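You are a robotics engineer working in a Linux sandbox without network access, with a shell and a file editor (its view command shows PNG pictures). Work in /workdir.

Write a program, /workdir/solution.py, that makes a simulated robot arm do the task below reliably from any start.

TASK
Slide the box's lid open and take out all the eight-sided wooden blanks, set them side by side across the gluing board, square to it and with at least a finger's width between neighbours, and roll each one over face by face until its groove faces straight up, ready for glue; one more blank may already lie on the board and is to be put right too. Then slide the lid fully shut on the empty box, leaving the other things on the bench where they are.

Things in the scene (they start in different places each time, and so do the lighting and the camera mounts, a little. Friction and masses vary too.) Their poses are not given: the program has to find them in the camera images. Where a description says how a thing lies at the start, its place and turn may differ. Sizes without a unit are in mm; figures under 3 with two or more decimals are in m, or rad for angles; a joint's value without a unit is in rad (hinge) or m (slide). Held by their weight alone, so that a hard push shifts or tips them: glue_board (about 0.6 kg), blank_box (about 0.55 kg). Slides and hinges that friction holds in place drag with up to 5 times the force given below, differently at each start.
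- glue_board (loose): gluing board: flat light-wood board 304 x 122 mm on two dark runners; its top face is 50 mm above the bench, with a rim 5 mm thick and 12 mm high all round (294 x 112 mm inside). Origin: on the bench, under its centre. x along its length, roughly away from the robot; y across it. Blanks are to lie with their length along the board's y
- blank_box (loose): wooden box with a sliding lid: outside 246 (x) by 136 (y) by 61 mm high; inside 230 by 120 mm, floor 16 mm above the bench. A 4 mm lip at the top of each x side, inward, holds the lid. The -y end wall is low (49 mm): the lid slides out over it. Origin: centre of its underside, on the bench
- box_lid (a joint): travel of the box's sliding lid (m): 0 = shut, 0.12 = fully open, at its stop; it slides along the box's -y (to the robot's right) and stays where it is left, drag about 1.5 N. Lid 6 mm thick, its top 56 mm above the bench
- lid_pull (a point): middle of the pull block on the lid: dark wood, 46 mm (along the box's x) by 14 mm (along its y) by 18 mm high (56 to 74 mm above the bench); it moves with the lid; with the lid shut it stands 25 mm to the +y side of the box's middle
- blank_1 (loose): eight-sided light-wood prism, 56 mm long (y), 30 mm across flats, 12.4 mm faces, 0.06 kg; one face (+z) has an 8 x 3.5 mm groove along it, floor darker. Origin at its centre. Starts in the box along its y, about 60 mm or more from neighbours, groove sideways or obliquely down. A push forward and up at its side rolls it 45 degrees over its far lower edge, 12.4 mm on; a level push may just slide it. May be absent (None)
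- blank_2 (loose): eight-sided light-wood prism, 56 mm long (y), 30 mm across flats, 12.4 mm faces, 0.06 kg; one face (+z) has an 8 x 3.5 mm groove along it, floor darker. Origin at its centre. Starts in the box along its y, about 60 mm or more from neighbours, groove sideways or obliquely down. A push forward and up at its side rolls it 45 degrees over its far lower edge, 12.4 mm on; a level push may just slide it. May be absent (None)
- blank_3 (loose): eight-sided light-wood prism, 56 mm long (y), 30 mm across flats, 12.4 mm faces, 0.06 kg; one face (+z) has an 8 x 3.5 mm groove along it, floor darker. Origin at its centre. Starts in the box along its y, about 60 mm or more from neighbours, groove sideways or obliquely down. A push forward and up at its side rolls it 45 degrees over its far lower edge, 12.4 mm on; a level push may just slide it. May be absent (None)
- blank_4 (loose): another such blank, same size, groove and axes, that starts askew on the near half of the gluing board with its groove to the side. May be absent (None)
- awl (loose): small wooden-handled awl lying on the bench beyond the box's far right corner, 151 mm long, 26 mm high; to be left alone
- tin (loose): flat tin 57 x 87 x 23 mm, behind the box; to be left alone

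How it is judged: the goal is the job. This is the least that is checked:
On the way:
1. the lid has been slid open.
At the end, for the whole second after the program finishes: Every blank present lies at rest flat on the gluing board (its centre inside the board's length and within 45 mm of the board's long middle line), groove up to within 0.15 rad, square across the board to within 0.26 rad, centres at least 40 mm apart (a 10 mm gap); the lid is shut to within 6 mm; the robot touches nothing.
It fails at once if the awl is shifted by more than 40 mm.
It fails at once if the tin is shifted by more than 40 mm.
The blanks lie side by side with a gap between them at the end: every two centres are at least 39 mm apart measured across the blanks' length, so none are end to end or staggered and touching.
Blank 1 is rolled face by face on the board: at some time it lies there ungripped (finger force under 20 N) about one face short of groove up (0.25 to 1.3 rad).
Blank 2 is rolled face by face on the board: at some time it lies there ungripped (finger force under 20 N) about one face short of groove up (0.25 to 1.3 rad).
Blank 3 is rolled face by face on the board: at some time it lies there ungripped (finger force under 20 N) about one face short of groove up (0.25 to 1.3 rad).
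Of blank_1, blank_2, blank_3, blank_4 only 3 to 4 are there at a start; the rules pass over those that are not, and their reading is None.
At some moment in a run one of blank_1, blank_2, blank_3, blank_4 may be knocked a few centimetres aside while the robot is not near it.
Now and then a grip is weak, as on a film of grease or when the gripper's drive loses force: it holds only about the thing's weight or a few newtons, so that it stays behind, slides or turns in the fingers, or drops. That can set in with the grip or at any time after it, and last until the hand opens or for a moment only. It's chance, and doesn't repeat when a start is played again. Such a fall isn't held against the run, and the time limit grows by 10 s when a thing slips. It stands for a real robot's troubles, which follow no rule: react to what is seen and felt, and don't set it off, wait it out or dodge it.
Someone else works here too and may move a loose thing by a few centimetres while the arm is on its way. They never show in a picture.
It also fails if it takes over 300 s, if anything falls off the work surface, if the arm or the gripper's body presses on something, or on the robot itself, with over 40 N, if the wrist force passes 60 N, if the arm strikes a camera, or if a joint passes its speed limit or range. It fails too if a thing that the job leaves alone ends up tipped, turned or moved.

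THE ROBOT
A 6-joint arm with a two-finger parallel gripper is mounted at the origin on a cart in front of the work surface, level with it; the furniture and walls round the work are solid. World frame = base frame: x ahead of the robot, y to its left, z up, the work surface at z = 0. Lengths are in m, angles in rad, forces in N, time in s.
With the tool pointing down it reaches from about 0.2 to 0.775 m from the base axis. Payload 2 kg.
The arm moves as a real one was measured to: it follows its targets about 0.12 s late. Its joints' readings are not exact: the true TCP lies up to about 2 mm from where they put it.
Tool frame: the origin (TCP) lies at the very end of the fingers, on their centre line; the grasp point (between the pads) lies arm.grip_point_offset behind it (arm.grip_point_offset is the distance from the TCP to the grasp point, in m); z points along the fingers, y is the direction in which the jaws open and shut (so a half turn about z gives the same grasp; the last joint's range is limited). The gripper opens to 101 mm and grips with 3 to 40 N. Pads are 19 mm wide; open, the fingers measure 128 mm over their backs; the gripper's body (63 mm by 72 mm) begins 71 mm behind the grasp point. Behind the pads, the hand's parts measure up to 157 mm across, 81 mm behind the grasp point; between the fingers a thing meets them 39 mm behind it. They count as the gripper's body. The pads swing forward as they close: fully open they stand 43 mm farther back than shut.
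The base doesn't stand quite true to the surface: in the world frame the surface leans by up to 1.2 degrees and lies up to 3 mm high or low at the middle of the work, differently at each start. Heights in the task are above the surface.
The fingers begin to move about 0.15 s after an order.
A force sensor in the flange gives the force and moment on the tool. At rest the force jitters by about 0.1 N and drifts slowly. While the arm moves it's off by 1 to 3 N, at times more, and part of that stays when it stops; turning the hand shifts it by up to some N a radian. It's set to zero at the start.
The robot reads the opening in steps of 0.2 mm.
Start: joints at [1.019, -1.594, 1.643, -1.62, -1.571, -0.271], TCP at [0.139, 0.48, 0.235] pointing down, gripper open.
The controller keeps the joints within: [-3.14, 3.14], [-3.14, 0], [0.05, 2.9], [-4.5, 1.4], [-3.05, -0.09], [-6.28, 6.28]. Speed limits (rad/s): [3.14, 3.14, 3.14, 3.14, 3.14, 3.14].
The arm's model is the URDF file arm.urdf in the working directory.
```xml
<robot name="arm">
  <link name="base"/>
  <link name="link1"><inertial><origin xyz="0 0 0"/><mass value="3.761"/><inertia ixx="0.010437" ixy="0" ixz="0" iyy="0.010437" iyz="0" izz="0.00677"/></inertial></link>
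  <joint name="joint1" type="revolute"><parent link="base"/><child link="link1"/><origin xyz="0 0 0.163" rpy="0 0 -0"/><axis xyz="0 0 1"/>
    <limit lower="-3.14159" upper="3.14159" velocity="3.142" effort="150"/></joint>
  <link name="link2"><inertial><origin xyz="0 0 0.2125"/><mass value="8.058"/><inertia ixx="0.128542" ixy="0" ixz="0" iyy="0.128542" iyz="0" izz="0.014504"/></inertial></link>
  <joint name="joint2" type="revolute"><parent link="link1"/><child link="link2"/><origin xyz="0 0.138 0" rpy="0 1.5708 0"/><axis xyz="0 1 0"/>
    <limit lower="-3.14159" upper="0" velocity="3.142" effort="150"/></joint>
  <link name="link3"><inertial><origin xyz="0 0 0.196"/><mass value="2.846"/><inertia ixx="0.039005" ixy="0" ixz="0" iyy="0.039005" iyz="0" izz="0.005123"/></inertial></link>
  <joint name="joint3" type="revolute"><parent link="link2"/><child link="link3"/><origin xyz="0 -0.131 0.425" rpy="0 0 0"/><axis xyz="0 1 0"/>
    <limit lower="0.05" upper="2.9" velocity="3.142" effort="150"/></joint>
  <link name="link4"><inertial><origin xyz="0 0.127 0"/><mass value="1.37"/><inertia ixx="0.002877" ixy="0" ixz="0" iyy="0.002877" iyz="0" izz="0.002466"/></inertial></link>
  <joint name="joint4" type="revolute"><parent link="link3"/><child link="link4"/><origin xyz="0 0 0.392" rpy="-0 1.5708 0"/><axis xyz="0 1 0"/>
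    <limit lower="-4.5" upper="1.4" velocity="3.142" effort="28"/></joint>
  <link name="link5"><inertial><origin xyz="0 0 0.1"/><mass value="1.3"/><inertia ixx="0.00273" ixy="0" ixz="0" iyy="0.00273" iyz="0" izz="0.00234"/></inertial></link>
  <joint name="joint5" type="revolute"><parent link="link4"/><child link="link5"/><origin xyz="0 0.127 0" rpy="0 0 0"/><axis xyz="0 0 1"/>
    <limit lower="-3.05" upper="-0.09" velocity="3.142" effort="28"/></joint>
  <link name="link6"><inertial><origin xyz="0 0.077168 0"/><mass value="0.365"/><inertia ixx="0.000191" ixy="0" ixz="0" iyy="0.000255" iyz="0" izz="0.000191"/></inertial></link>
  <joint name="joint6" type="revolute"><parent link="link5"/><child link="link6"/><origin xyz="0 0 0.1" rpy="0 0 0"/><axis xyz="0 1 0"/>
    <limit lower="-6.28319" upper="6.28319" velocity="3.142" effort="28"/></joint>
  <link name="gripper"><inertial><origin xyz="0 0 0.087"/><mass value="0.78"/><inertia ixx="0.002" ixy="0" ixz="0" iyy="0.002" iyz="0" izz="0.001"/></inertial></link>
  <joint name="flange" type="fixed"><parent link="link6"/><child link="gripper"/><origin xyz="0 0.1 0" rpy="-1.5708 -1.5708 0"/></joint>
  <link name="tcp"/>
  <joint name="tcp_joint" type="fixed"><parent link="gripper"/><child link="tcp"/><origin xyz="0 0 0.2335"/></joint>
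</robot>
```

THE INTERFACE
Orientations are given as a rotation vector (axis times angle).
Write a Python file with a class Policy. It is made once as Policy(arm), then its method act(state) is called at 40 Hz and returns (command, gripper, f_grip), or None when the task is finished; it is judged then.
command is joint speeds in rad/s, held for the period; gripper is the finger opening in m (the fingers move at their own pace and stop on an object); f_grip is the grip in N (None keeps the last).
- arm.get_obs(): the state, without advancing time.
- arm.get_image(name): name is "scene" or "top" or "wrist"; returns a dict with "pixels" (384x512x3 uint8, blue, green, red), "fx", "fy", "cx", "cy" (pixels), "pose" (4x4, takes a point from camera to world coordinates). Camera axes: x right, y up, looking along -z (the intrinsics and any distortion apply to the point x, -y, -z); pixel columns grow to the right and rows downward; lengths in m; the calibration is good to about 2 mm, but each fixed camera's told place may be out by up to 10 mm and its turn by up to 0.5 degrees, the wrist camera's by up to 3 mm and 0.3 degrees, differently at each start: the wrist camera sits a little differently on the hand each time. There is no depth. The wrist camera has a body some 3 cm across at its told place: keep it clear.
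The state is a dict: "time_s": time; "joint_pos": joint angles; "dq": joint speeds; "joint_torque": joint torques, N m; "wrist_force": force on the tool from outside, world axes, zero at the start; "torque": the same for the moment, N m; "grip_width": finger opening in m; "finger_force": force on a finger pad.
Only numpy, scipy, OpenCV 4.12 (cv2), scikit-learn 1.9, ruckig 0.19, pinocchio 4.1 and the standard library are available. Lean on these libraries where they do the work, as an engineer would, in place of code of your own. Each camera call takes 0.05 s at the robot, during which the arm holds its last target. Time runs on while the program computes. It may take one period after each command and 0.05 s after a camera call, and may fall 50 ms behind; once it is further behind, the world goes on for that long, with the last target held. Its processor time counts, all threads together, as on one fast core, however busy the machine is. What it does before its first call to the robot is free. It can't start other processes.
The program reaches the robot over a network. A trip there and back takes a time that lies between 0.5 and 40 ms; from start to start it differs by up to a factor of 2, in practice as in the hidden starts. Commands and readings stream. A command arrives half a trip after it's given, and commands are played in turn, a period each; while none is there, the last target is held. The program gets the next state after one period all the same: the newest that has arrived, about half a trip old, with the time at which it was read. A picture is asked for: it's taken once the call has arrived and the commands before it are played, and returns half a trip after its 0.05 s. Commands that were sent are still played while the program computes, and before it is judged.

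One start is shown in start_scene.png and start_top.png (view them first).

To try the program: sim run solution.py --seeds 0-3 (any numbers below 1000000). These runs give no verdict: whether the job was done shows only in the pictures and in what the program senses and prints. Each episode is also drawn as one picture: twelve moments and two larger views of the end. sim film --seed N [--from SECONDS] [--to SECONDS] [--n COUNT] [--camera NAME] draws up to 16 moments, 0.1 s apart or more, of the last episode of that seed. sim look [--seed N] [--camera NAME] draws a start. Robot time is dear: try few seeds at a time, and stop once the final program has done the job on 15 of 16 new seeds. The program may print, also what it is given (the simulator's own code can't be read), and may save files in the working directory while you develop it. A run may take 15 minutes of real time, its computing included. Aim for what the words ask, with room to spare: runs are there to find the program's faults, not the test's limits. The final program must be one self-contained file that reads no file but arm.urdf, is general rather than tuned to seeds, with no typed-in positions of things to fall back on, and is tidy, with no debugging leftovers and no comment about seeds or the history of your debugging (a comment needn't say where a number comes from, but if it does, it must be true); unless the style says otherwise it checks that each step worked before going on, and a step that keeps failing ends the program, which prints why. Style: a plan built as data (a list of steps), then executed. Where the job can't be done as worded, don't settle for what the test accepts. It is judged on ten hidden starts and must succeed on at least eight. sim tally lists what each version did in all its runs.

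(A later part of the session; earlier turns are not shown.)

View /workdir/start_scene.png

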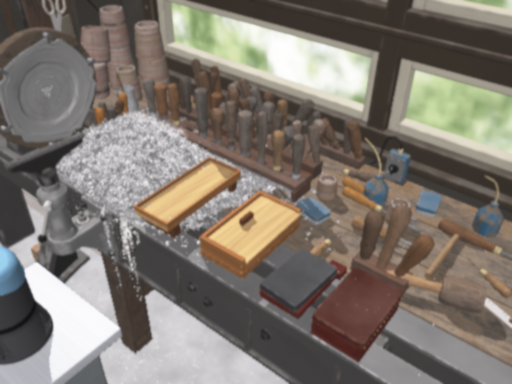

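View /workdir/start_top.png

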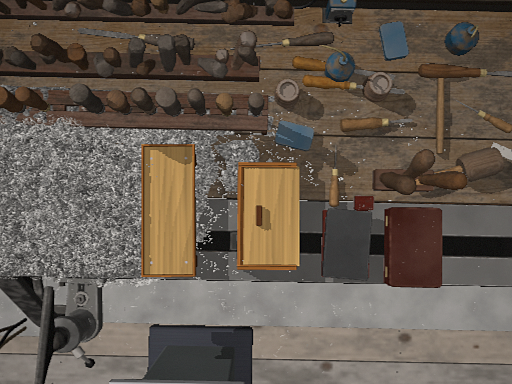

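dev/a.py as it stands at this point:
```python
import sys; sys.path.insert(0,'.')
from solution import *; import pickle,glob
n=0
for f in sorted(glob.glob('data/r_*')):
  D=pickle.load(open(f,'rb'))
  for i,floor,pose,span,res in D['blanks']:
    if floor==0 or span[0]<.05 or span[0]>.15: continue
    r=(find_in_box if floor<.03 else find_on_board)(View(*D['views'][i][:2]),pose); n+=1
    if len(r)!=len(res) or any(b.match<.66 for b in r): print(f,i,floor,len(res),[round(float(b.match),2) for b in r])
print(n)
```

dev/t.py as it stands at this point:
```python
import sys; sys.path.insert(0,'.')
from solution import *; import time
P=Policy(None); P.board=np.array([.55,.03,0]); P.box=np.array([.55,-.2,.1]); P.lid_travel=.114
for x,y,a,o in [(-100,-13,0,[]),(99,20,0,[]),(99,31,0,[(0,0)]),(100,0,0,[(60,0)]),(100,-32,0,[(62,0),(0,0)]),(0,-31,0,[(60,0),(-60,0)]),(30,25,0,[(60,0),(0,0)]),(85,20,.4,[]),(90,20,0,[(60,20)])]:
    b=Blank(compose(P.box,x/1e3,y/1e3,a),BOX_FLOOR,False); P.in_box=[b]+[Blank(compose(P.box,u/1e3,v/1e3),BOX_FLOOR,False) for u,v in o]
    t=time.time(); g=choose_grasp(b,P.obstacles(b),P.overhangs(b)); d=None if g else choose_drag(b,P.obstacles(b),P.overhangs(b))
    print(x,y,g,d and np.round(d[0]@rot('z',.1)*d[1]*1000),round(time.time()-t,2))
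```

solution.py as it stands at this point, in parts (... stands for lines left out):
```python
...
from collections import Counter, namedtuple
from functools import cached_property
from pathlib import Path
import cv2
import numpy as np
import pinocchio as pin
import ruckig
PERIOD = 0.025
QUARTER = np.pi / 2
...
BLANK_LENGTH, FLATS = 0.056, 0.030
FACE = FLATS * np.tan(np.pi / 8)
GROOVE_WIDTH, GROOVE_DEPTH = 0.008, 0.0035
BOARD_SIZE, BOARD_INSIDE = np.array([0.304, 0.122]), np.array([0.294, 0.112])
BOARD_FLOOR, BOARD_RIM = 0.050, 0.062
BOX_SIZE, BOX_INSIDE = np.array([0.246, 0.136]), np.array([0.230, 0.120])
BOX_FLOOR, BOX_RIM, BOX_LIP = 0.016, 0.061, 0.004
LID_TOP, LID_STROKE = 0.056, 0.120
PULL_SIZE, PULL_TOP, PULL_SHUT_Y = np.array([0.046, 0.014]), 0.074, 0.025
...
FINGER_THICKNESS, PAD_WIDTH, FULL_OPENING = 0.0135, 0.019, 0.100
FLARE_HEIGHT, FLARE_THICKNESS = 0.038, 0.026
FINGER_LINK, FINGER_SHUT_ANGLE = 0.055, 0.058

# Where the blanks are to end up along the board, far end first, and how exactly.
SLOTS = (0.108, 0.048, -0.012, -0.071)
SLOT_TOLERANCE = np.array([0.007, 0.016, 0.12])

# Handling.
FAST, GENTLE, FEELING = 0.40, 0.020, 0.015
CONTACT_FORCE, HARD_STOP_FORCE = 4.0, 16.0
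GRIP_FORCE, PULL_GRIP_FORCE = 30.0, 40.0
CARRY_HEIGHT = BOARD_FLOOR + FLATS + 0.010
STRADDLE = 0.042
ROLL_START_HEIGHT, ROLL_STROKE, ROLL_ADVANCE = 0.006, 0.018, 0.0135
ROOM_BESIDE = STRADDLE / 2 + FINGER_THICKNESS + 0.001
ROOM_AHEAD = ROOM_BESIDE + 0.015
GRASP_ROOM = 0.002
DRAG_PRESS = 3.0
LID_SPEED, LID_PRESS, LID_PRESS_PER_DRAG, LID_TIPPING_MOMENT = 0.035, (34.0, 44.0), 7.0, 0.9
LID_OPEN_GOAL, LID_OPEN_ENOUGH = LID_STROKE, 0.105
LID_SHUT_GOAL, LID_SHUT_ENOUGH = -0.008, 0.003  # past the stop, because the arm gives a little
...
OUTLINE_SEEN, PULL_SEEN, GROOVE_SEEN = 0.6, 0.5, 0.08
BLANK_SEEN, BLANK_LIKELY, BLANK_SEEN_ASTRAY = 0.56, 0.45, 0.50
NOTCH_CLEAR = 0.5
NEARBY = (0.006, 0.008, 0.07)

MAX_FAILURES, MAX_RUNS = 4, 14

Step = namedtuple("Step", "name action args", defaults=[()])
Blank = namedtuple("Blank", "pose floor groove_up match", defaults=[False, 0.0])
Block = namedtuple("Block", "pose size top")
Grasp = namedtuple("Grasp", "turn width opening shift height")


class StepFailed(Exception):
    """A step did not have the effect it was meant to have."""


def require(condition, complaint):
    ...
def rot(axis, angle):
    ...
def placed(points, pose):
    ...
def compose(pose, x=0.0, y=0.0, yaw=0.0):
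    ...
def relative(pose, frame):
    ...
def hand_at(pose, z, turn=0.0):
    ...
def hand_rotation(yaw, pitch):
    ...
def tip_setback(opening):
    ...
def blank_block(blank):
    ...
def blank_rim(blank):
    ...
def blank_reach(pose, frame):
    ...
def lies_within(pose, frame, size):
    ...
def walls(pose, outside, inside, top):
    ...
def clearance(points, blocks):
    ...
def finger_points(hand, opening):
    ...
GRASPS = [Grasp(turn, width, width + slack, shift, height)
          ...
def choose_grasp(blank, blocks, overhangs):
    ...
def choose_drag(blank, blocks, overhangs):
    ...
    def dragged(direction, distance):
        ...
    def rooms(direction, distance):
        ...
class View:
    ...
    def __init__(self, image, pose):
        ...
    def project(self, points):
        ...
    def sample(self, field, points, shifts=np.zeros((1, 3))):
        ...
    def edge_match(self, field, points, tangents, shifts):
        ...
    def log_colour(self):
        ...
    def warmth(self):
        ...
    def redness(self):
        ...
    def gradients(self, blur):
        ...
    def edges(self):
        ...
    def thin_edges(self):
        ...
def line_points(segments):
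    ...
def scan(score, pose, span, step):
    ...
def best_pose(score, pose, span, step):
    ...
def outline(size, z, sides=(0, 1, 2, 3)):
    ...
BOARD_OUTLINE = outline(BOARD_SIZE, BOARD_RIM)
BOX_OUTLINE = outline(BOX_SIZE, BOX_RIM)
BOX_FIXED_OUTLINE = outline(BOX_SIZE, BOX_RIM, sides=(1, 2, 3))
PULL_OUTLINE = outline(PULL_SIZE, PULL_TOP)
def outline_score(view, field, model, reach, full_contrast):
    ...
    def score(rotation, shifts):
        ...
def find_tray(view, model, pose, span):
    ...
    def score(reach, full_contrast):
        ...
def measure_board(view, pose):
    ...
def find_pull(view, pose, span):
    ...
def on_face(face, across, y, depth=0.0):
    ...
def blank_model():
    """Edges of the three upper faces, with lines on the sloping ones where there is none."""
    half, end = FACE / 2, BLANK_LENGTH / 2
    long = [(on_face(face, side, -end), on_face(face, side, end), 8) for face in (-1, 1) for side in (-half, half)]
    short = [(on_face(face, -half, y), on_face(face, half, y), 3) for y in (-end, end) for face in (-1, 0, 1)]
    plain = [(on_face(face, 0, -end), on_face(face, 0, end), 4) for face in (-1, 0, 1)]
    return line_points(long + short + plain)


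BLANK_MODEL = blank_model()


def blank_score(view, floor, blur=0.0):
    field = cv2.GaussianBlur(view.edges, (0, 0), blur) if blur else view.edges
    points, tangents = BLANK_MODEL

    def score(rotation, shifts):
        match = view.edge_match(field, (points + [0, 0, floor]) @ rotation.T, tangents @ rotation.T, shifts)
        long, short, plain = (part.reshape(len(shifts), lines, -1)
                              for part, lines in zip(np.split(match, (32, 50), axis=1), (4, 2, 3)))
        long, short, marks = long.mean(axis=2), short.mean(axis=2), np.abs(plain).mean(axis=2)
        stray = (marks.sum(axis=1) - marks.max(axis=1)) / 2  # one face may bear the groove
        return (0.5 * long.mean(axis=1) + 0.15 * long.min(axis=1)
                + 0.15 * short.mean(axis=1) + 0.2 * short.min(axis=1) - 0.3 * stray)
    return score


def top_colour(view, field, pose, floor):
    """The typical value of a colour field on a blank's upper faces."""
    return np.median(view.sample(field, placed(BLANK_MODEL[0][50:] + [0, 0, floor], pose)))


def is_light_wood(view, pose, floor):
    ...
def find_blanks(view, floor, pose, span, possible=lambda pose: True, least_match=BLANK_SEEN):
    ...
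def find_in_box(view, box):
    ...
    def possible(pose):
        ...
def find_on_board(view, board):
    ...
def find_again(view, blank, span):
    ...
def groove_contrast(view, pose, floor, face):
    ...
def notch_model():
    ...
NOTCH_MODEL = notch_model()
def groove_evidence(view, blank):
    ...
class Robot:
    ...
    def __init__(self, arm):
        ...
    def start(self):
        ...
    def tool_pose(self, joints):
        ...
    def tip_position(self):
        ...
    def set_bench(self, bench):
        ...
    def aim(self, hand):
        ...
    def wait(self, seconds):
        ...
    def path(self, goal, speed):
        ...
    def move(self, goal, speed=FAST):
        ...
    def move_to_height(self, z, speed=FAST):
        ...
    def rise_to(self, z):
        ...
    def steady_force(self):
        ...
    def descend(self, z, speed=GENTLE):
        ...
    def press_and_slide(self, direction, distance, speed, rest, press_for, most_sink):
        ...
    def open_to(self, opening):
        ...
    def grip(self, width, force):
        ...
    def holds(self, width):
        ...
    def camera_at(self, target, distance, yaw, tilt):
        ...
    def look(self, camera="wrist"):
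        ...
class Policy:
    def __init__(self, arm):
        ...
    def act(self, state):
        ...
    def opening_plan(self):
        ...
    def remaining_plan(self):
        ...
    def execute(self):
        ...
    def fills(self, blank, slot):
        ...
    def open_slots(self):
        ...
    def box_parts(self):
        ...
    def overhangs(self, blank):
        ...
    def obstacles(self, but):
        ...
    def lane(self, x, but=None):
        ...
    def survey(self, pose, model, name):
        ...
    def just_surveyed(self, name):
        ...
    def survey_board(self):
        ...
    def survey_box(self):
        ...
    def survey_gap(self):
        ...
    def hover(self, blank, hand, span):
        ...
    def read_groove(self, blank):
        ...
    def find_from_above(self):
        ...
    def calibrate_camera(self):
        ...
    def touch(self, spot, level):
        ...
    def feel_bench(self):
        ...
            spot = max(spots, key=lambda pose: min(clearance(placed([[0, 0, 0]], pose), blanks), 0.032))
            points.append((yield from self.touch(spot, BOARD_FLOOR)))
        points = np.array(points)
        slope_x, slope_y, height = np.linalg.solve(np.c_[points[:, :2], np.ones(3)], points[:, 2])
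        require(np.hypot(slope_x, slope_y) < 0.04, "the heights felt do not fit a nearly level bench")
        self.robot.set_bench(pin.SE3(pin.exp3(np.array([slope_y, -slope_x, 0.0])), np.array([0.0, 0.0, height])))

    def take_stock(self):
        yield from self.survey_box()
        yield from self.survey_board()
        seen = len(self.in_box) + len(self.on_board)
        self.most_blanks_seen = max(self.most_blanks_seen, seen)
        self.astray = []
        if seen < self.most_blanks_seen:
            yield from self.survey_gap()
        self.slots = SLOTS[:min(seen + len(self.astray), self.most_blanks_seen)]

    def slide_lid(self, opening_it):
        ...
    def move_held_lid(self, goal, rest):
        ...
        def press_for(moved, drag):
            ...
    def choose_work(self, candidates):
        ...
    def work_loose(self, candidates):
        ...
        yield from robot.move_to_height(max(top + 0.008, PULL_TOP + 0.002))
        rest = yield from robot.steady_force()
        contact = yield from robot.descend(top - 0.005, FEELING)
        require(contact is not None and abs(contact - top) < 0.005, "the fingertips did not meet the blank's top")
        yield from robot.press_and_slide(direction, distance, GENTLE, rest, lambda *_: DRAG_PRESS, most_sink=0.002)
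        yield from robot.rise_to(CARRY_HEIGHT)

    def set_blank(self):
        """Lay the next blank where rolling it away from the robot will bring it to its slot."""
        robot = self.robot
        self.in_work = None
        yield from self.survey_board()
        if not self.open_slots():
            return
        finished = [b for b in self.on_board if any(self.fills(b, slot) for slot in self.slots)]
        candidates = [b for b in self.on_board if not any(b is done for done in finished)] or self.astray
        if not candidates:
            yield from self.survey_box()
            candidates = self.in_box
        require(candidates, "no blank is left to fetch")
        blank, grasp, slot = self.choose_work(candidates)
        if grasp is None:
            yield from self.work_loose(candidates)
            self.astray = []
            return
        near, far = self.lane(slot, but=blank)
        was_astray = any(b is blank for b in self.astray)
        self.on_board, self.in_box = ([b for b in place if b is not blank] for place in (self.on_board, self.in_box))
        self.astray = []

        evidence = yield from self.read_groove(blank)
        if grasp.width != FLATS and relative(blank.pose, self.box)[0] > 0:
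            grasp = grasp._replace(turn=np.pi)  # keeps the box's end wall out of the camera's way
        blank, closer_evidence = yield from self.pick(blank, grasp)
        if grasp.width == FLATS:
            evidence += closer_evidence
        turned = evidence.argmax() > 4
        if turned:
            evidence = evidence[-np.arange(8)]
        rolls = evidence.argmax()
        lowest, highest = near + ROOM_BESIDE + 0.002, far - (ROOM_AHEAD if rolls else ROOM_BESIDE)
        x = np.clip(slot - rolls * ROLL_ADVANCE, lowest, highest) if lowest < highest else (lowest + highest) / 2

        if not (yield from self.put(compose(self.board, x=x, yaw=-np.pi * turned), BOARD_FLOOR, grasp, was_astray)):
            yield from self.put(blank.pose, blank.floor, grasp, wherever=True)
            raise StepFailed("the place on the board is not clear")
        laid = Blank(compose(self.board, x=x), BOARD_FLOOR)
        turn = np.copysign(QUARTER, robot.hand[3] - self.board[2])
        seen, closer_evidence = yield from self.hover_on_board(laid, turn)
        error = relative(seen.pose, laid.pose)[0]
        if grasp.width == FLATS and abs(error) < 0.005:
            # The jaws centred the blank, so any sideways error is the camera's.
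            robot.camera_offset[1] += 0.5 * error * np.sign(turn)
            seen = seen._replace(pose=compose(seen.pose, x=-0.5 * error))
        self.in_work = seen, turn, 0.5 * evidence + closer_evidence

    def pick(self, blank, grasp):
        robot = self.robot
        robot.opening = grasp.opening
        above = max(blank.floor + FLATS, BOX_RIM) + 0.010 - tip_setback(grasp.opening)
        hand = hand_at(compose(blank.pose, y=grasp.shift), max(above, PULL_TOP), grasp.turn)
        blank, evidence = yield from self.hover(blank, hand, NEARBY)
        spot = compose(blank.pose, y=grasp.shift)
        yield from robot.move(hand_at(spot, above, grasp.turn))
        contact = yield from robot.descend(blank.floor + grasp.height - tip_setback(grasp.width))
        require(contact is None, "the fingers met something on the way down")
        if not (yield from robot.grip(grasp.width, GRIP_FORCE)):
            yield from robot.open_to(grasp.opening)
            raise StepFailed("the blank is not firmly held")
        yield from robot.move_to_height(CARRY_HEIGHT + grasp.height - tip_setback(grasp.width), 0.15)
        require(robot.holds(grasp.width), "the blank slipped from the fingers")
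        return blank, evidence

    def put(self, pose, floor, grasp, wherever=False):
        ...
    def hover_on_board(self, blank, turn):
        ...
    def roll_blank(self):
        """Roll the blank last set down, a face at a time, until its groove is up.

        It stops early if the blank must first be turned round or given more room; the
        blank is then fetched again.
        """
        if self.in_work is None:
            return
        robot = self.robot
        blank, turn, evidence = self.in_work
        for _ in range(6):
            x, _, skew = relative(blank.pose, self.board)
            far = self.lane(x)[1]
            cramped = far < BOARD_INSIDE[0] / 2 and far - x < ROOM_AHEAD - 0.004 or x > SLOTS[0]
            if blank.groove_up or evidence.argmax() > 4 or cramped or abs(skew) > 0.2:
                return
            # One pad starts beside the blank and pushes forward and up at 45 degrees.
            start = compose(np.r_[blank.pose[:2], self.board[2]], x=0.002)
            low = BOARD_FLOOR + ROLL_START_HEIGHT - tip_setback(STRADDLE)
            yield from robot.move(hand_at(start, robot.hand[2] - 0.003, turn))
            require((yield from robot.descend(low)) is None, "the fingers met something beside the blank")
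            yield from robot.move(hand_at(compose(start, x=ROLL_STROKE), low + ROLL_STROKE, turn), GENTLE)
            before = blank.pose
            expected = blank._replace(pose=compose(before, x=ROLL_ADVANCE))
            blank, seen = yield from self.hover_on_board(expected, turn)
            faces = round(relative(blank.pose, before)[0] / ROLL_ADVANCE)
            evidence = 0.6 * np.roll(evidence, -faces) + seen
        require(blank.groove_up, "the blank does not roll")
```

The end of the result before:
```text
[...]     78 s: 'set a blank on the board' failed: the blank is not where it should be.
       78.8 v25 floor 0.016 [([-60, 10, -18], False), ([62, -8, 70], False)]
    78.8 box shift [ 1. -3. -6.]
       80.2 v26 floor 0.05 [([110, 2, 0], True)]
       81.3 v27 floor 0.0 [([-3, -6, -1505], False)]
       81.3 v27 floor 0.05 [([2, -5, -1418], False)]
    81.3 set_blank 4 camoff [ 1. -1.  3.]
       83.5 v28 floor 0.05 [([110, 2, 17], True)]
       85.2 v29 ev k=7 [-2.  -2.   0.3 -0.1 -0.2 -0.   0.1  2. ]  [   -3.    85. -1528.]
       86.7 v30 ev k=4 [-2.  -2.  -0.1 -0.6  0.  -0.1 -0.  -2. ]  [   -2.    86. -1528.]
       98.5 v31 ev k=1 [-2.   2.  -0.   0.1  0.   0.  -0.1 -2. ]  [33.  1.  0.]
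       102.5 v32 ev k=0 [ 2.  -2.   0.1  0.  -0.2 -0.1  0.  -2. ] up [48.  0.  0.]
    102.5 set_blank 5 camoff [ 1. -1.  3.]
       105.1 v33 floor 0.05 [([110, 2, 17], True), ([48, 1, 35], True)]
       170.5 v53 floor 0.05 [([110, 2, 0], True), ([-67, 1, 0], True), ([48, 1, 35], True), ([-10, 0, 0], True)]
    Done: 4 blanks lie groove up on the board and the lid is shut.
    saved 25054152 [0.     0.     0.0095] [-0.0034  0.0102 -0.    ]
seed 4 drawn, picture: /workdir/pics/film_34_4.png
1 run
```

```bash
cd /workdir; sim film --seed 4 --from 75.2 --to 77.6 --n 12 --camera wrist; cat > dev/a.py <<'E'
import sys; sys.path.insert(0,'.')
from solution import *; import pickle,glob
T=[];F=[]
for f in sorted(glob.glob('data/r_*')):
  D=pickle.load(open(f,'rb'))
  for i,floor,pose,span,res in D['blanks']:
    if floor!=.05 or span[0]<.05 or span[0]>.15: continue
    for b in find_blanks(View(*D['views'][i][:2]),floor,pose,span,lambda p:lies_within(p,pose,BOARD_SIZE),.3):
        (T if any(np.linalg.norm(b.pose[:2]-x[0][:2])<.004 for x in res) else F).append((round(float(b.match),2),bool(b.groove_up),f[-9:-4],i))
print(len(T),sorted(T)[:6]); print(sorted([t for t in T if not t[1]])[:3]); print(sorted(F)[-6:]); print(sorted([t for t in F if t[1]])[-3:])
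E
python3 dev/a.py; cp $(ls -t pics/*.png | head -1) pics/f.png
```

View /workdir/pics/f.png

```text
picture: /workdir/pics/part_8_4.png
343 [(0.64, True, '45600', 47), (0.65, True, '45600', 51), (0.68, True, '45600', 51), (0.69, True, '45600', 47), (0.69, True, '45601', 31), (0.7, True, '45601', 36)]
[(0.71, False, '45600', 1), (0.73, False, '09878', 1), (0.73, False, '57075', 1)]
[(0.45, False, '57070', 19), (0.46, False, '52029', 37), (0.46, False, '57070', 32), (0.47, True, '14730', 3), (0.5, False, '15078', 3), (0.5, True, '45601', 1)]
[(0.39, True, '52029', 2), (0.47, True, '14730', 3), (0.5, True, '45601', 1)]
```

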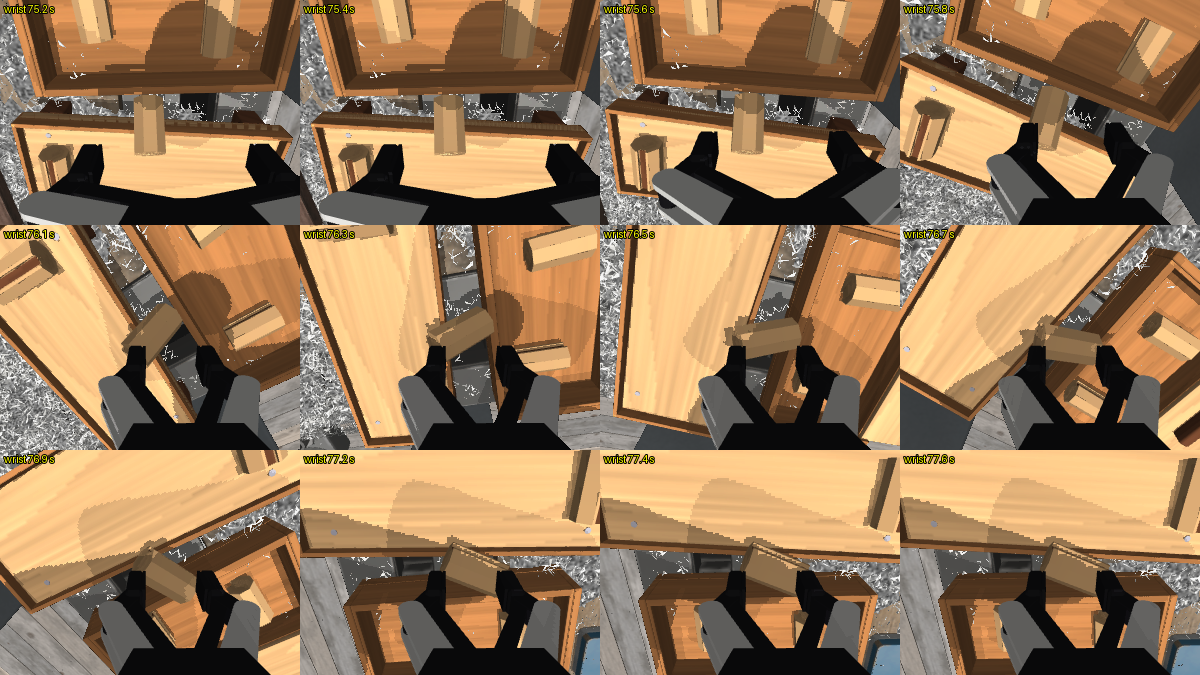

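```bash
cd /workdir; python3 - <<'E'
s=open('solution.py').read()
def rep(a,b):
    global s
    assert s.count(a)==1,(a,s.count(a)); s=s.replace(a,b)
def between(a,b,new):
    global s
    i=s.index(a); j=s.index(b,i); s=s[:i]+new+s[j:]
rep("max(above, PULL_TOP), grasp.turn)","above + 0.016, grasp.turn)")
between("# Handling.","Step = namedtuple",'''# Speeds, forces and heights.
FAST, GENTLE, FEELING = 0.40, 0.020, 0.015
CONTACT_FORCE, HARD_STOP_FORCE, DRAG_PRESS = 4.0, 16.0, 3.0
GRIP_FORCE, PULL_GRIP_FORCE = 30.0, 40.0
CARRY_HEIGHT = BOARD_FLOOR + FLATS + 0.010
GRASP_ROOM = 0.002

# Rolling: the open fingers straddle the blank and need room beside its centre, more on the far side.
STRADDLE = 0.042
ROLL_START_HEIGHT, ROLL_STROKE, ROLL_ADVANCE = 0.006, 0.018, 0.0135
ROOM_BESIDE = STRADDLE / 2 + FINGER_THICKNESS + 0.001
ROOM_AHEAD = ROOM_BESIDE + 0.015

# The lid can drag more than the box grips the bench, so the hand bears down while it slides it:
# harder for more drag, and less where the pull overhangs the box and could tip it.
LID_SPEED = 0.035
LID_PRESS, LID_PRESS_PER_DRAG, LID_TIPPING_MOMENT = (34.0, 44.0), 7.0, 0.9
LID_OPEN_GOAL, LID_OPEN_ENOUGH = LID_STROKE, 0.105
LID_SHUT_GOAL, LID_SHUT_ENOUGH = -0.008, 0.003  # aims past the stop, because the arm gives a little

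# Least scores at which a thing counts as seen, and how far to search round a known blank.
OUTLINE_SEEN, PULL_SEEN, GROOVE_SEEN, NOTCH_CLEAR = 0.6, 0.5, 0.08, 0.5
BLANK_SEEN, BLANK_LIKELY, BLANK_SEEN_ASTRAY = 0.56, 0.45, 0.50
NEARBY = (0.006, 0.008, 0.07)

# How often a step may fail in a row, and run in all.
MAX_FAILURES, MAX_RUNS = 4, 14

''')
rep('''Block = namedtuple("Block", "pose size top")''','''Block = namedtuple("Block", "pose size top")  # an upright box that is in the fingers' way''')
rep('''"turn width opening shift height")''','''"turn width opening shift height")  # shift along the blank, height above its floor''')
rep('''"""Edges of the three upper faces, with lines on the sloping ones where there is none."""''','''"""The three upper faces: their long edges, their end edges, and their middle lines, which are no edges."""''')
rep("BLANK_MODEL = blank_model()\n","BLANK_MODEL = blank_model()\nFIRST_END_POINT, FIRST_MIDDLE_POINT = 32, 50\n")
rep('''        long, short, plain = (part.reshape(len(shifts), lines, -1)
                              for part, lines in zip(np.split(match, (32, 50), axis=1), (4, 2, 3)))
''','''        parts = np.split(match, (FIRST_END_POINT, FIRST_MIDDLE_POINT), axis=1)
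        long, short, plain = (part.reshape(len(shifts), lines, -1) for part, lines in zip(parts, (4, 2, 3)))
''')
rep("BLANK_MODEL[0][50:]","BLANK_MODEL[0][FIRST_MIDDLE_POINT:]")
rep('''def blank_score(view, floor, blur=0.0):
''','''def blank_score(view, floor, blur=0.0):
    """Scores a blank's pose: all its edges should show, and its faces should be plain."""
''')
between("    def set_blank(self):","    def pick(self",'''    def unfinished_blanks(self):
        """The blanks to choose from next: loose ones on the board, else a dropped one, else those in the box."""
        loose = [b for b in self.on_board if not any(self.fills(b, slot) for slot in self.slots)] or self.astray
        if loose:
            return loose
        yield from self.survey_box()
        require(self.in_box, "no blank is left to fetch")
        return self.in_box

    def starting_place(self, slot, rolls):
        """Where to lay a blank so that these rolls bring it to its slot, as far as there is room."""
        near, far = self.lane(slot)
        lowest, highest = near + ROOM_BESIDE + 0.002, far - (ROOM_AHEAD if rolls else ROOM_BESIDE)
        x = np.clip(slot - rolls * ROLL_ADVANCE, lowest, highest) if lowest < highest else (lowest + highest) / 2
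        return compose(self.board, x=x)

    def set_blank(self):
        """Lay the next blank on the board, turned so that it has to roll away from the robot."""
        self.in_work = None
        yield from self.survey_board()
        if not self.open_slots():
            return
        candidates = yield from self.unfinished_blanks()
        blank, grasp, slot = self.choose_work(candidates)
        was_astray, self.astray = any(b is blank for b in self.astray), []
        if grasp is None:
            yield from self.work_loose(candidates)
            return
        if grasp.width != FLATS and relative(blank.pose, self.box)[0] > 0:
            grasp = grasp._replace(turn=np.pi)  # keeps the box's end wall out of the camera's way
        self.on_board, self.in_box = ([b for b in place if b is not blank] for place in (self.on_board, self.in_box))

        evidence = yield from self.read_groove(blank)
        blank, closer_evidence = yield from self.pick(blank, grasp)
        if grasp.width == FLATS:
            evidence += closer_evidence
        turned = evidence.argmax() > 4
        if turned:
            evidence = evidence[-np.arange(8)]
        place = self.starting_place(slot, rolls=evidence.argmax())
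        if not (yield from self.put(compose(place, yaw=-np.pi * turned), BOARD_FLOOR, grasp, wherever=was_astray)):
            yield from self.put(blank.pose, blank.floor, grasp, wherever=True)
            raise StepFailed("the place on the board is not clear")
        yield from self.check_laid(place, grasp, evidence)

    def check_laid(self, place, grasp, evidence):
        """See that the blank lies where it was put, and hand it on for rolling."""
        robot = self.robot
        turn = np.copysign(QUARTER, robot.hand[3] - self.board[2])
        blank, closer_evidence = yield from self.hover_on_board(Blank(place, BOARD_FLOOR), turn)
        error = relative(blank.pose, place)[0]
        if grasp.width == FLATS and abs(error) < 0.005:
            # The jaws centred the blank, so a small sideways error is the camera's.
            robot.camera_offset[1] += 0.5 * error * np.sign(turn)
            blank = blank._replace(pose=compose(blank.pose, x=-0.5 * error))
        self.in_work = blank, turn, 0.5 * evidence + closer_evidence

''')
rep("cramped = far < BOARD_INSIDE[0] / 2 and far - x < ROOM_AHEAD - 0.004 or x > SLOTS[0]","cramped = x > SLOTS[0] or (far < BOARD_INSIDE[0] / 2 and far - x < ROOM_AHEAD - 0.004)")
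rep('''    def take_stock(self):
''','''    def take_stock(self):
        """Count and locate the blanks, and see how far the lid is open."""
''')
rep('''    def pick(self, blank, grasp):
''','''    def pick(self, blank, grasp):
        """Lift a blank; return where it lay and what the close look showed of its groove."""
''')
open('solution.py','w').write(s)
E
awk 'length>120' solution.py; python3 dev/t.py | head -3; sim run solution.py --seeds 200-207 | tee o2.txt | grep -v drawn; tail -2 o2.txt
```

```text
-100 -13 None [11. 11.  0.] 0.19
99 20 None [-11. -11.   0.] 0.26
99 31 None [-11. -26.   0.] 0.42
seed 200: ran (153.28 s, 5.25 s of it while the program computed)
  peaks (forces smoothed over 0.04 s; joint_speed as a share of its limit): {'wrist_N': 47.47, 'joint_speed': 0.74}
  printed:
    Done: 4 blanks lie groove up on the board and the lid is shut.
seed 201: ran (164.46 s, 6.42 s of it while the program computed)
  peaks (forces smoothed over 0.04 s; joint_speed as a share of its limit): {'wrist_N': 39.48, 'joint_speed': 0.73}; upsets: ['blank_3 knocked at 15.0 s']
  printed:
    Done: 4 blanks lie groove up on the board and the lid is shut.
seed 202: ran (157.07 s, 4.83 s of it while the program computed)
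  peaks (forces smoothed over 0.04 s; joint_speed as a share of its limit): {'wrist_N': 39.17, 'joint_speed': 0.74}; upsets: ['blank_1 knocked at 36.2 s']
  printed:
    Done: 4 blanks lie groove up on the board and the lid is shut.
seed 203: ran (152.64 s, 5.38 s of it while the program computed)
  peaks (forces smoothed over 0.04 s; joint_speed as a share of its limit): {'wrist_N': 37.02, 'joint_speed': 0.75}; upsets: ['blank_4 knocked at 18.1 s']
  printed:
    Done: 4 blanks lie groove up on the board and the lid is shut.
seed 204: ran (166.43 s, 5.22 s of it while the program computed)
  peaks (forces smoothed over 0.04 s; joint_speed as a share of its limit): {'wrist_N': 39.79, 'joint_speed': 0.78}; upsets: ['blank_1 knocked at 35.2 s']
  printed:
    Done: 4 blanks lie groove up on the board and the lid is shut.
seed 205: ran (144.62 s, 5.19 s of it while the program computed)
  peaks (forces smoothed over 0.04 s; joint_speed as a share of its limit): {'wrist_N': 37.33, 'joint_speed': 0.75}; upsets: ['blank_1 knocked at 14.4 s']
  printed:
    Done: 3 blanks lie groove up on the board and the lid is shut.
seed 206: ran (173.29 s, 6.11 s of it while the program computed)
  peaks (forces smoothed over 0.04 s; joint_speed as a share of its limit): {'wrist_N': 46.2, 'joint_speed': 0.73}; upsets: ['blank_3 knocked at 86.0 s']
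  printed:
    101 s: 'set a blank on the board' failed: the place on the board is not clear.
    Done: 3 blanks lie groove up on the board and the lid is shut.
seed 207: ran (141.52 s, 5.0 s of it while the program computed)
  peaks (forces smoothed over 0.04 s; joint_speed as a share of its limit): {'wrist_N': 48.05, 'joint_speed': 0.74}; upsets: ['blank_3 knocked at 49.1 s']
  printed:
    Done: 3 blanks lie groove up on the board and the lid is shut.
8 run
seed 207 drawn, picture: /workdir/pics/film_42_207.png
8 run
```

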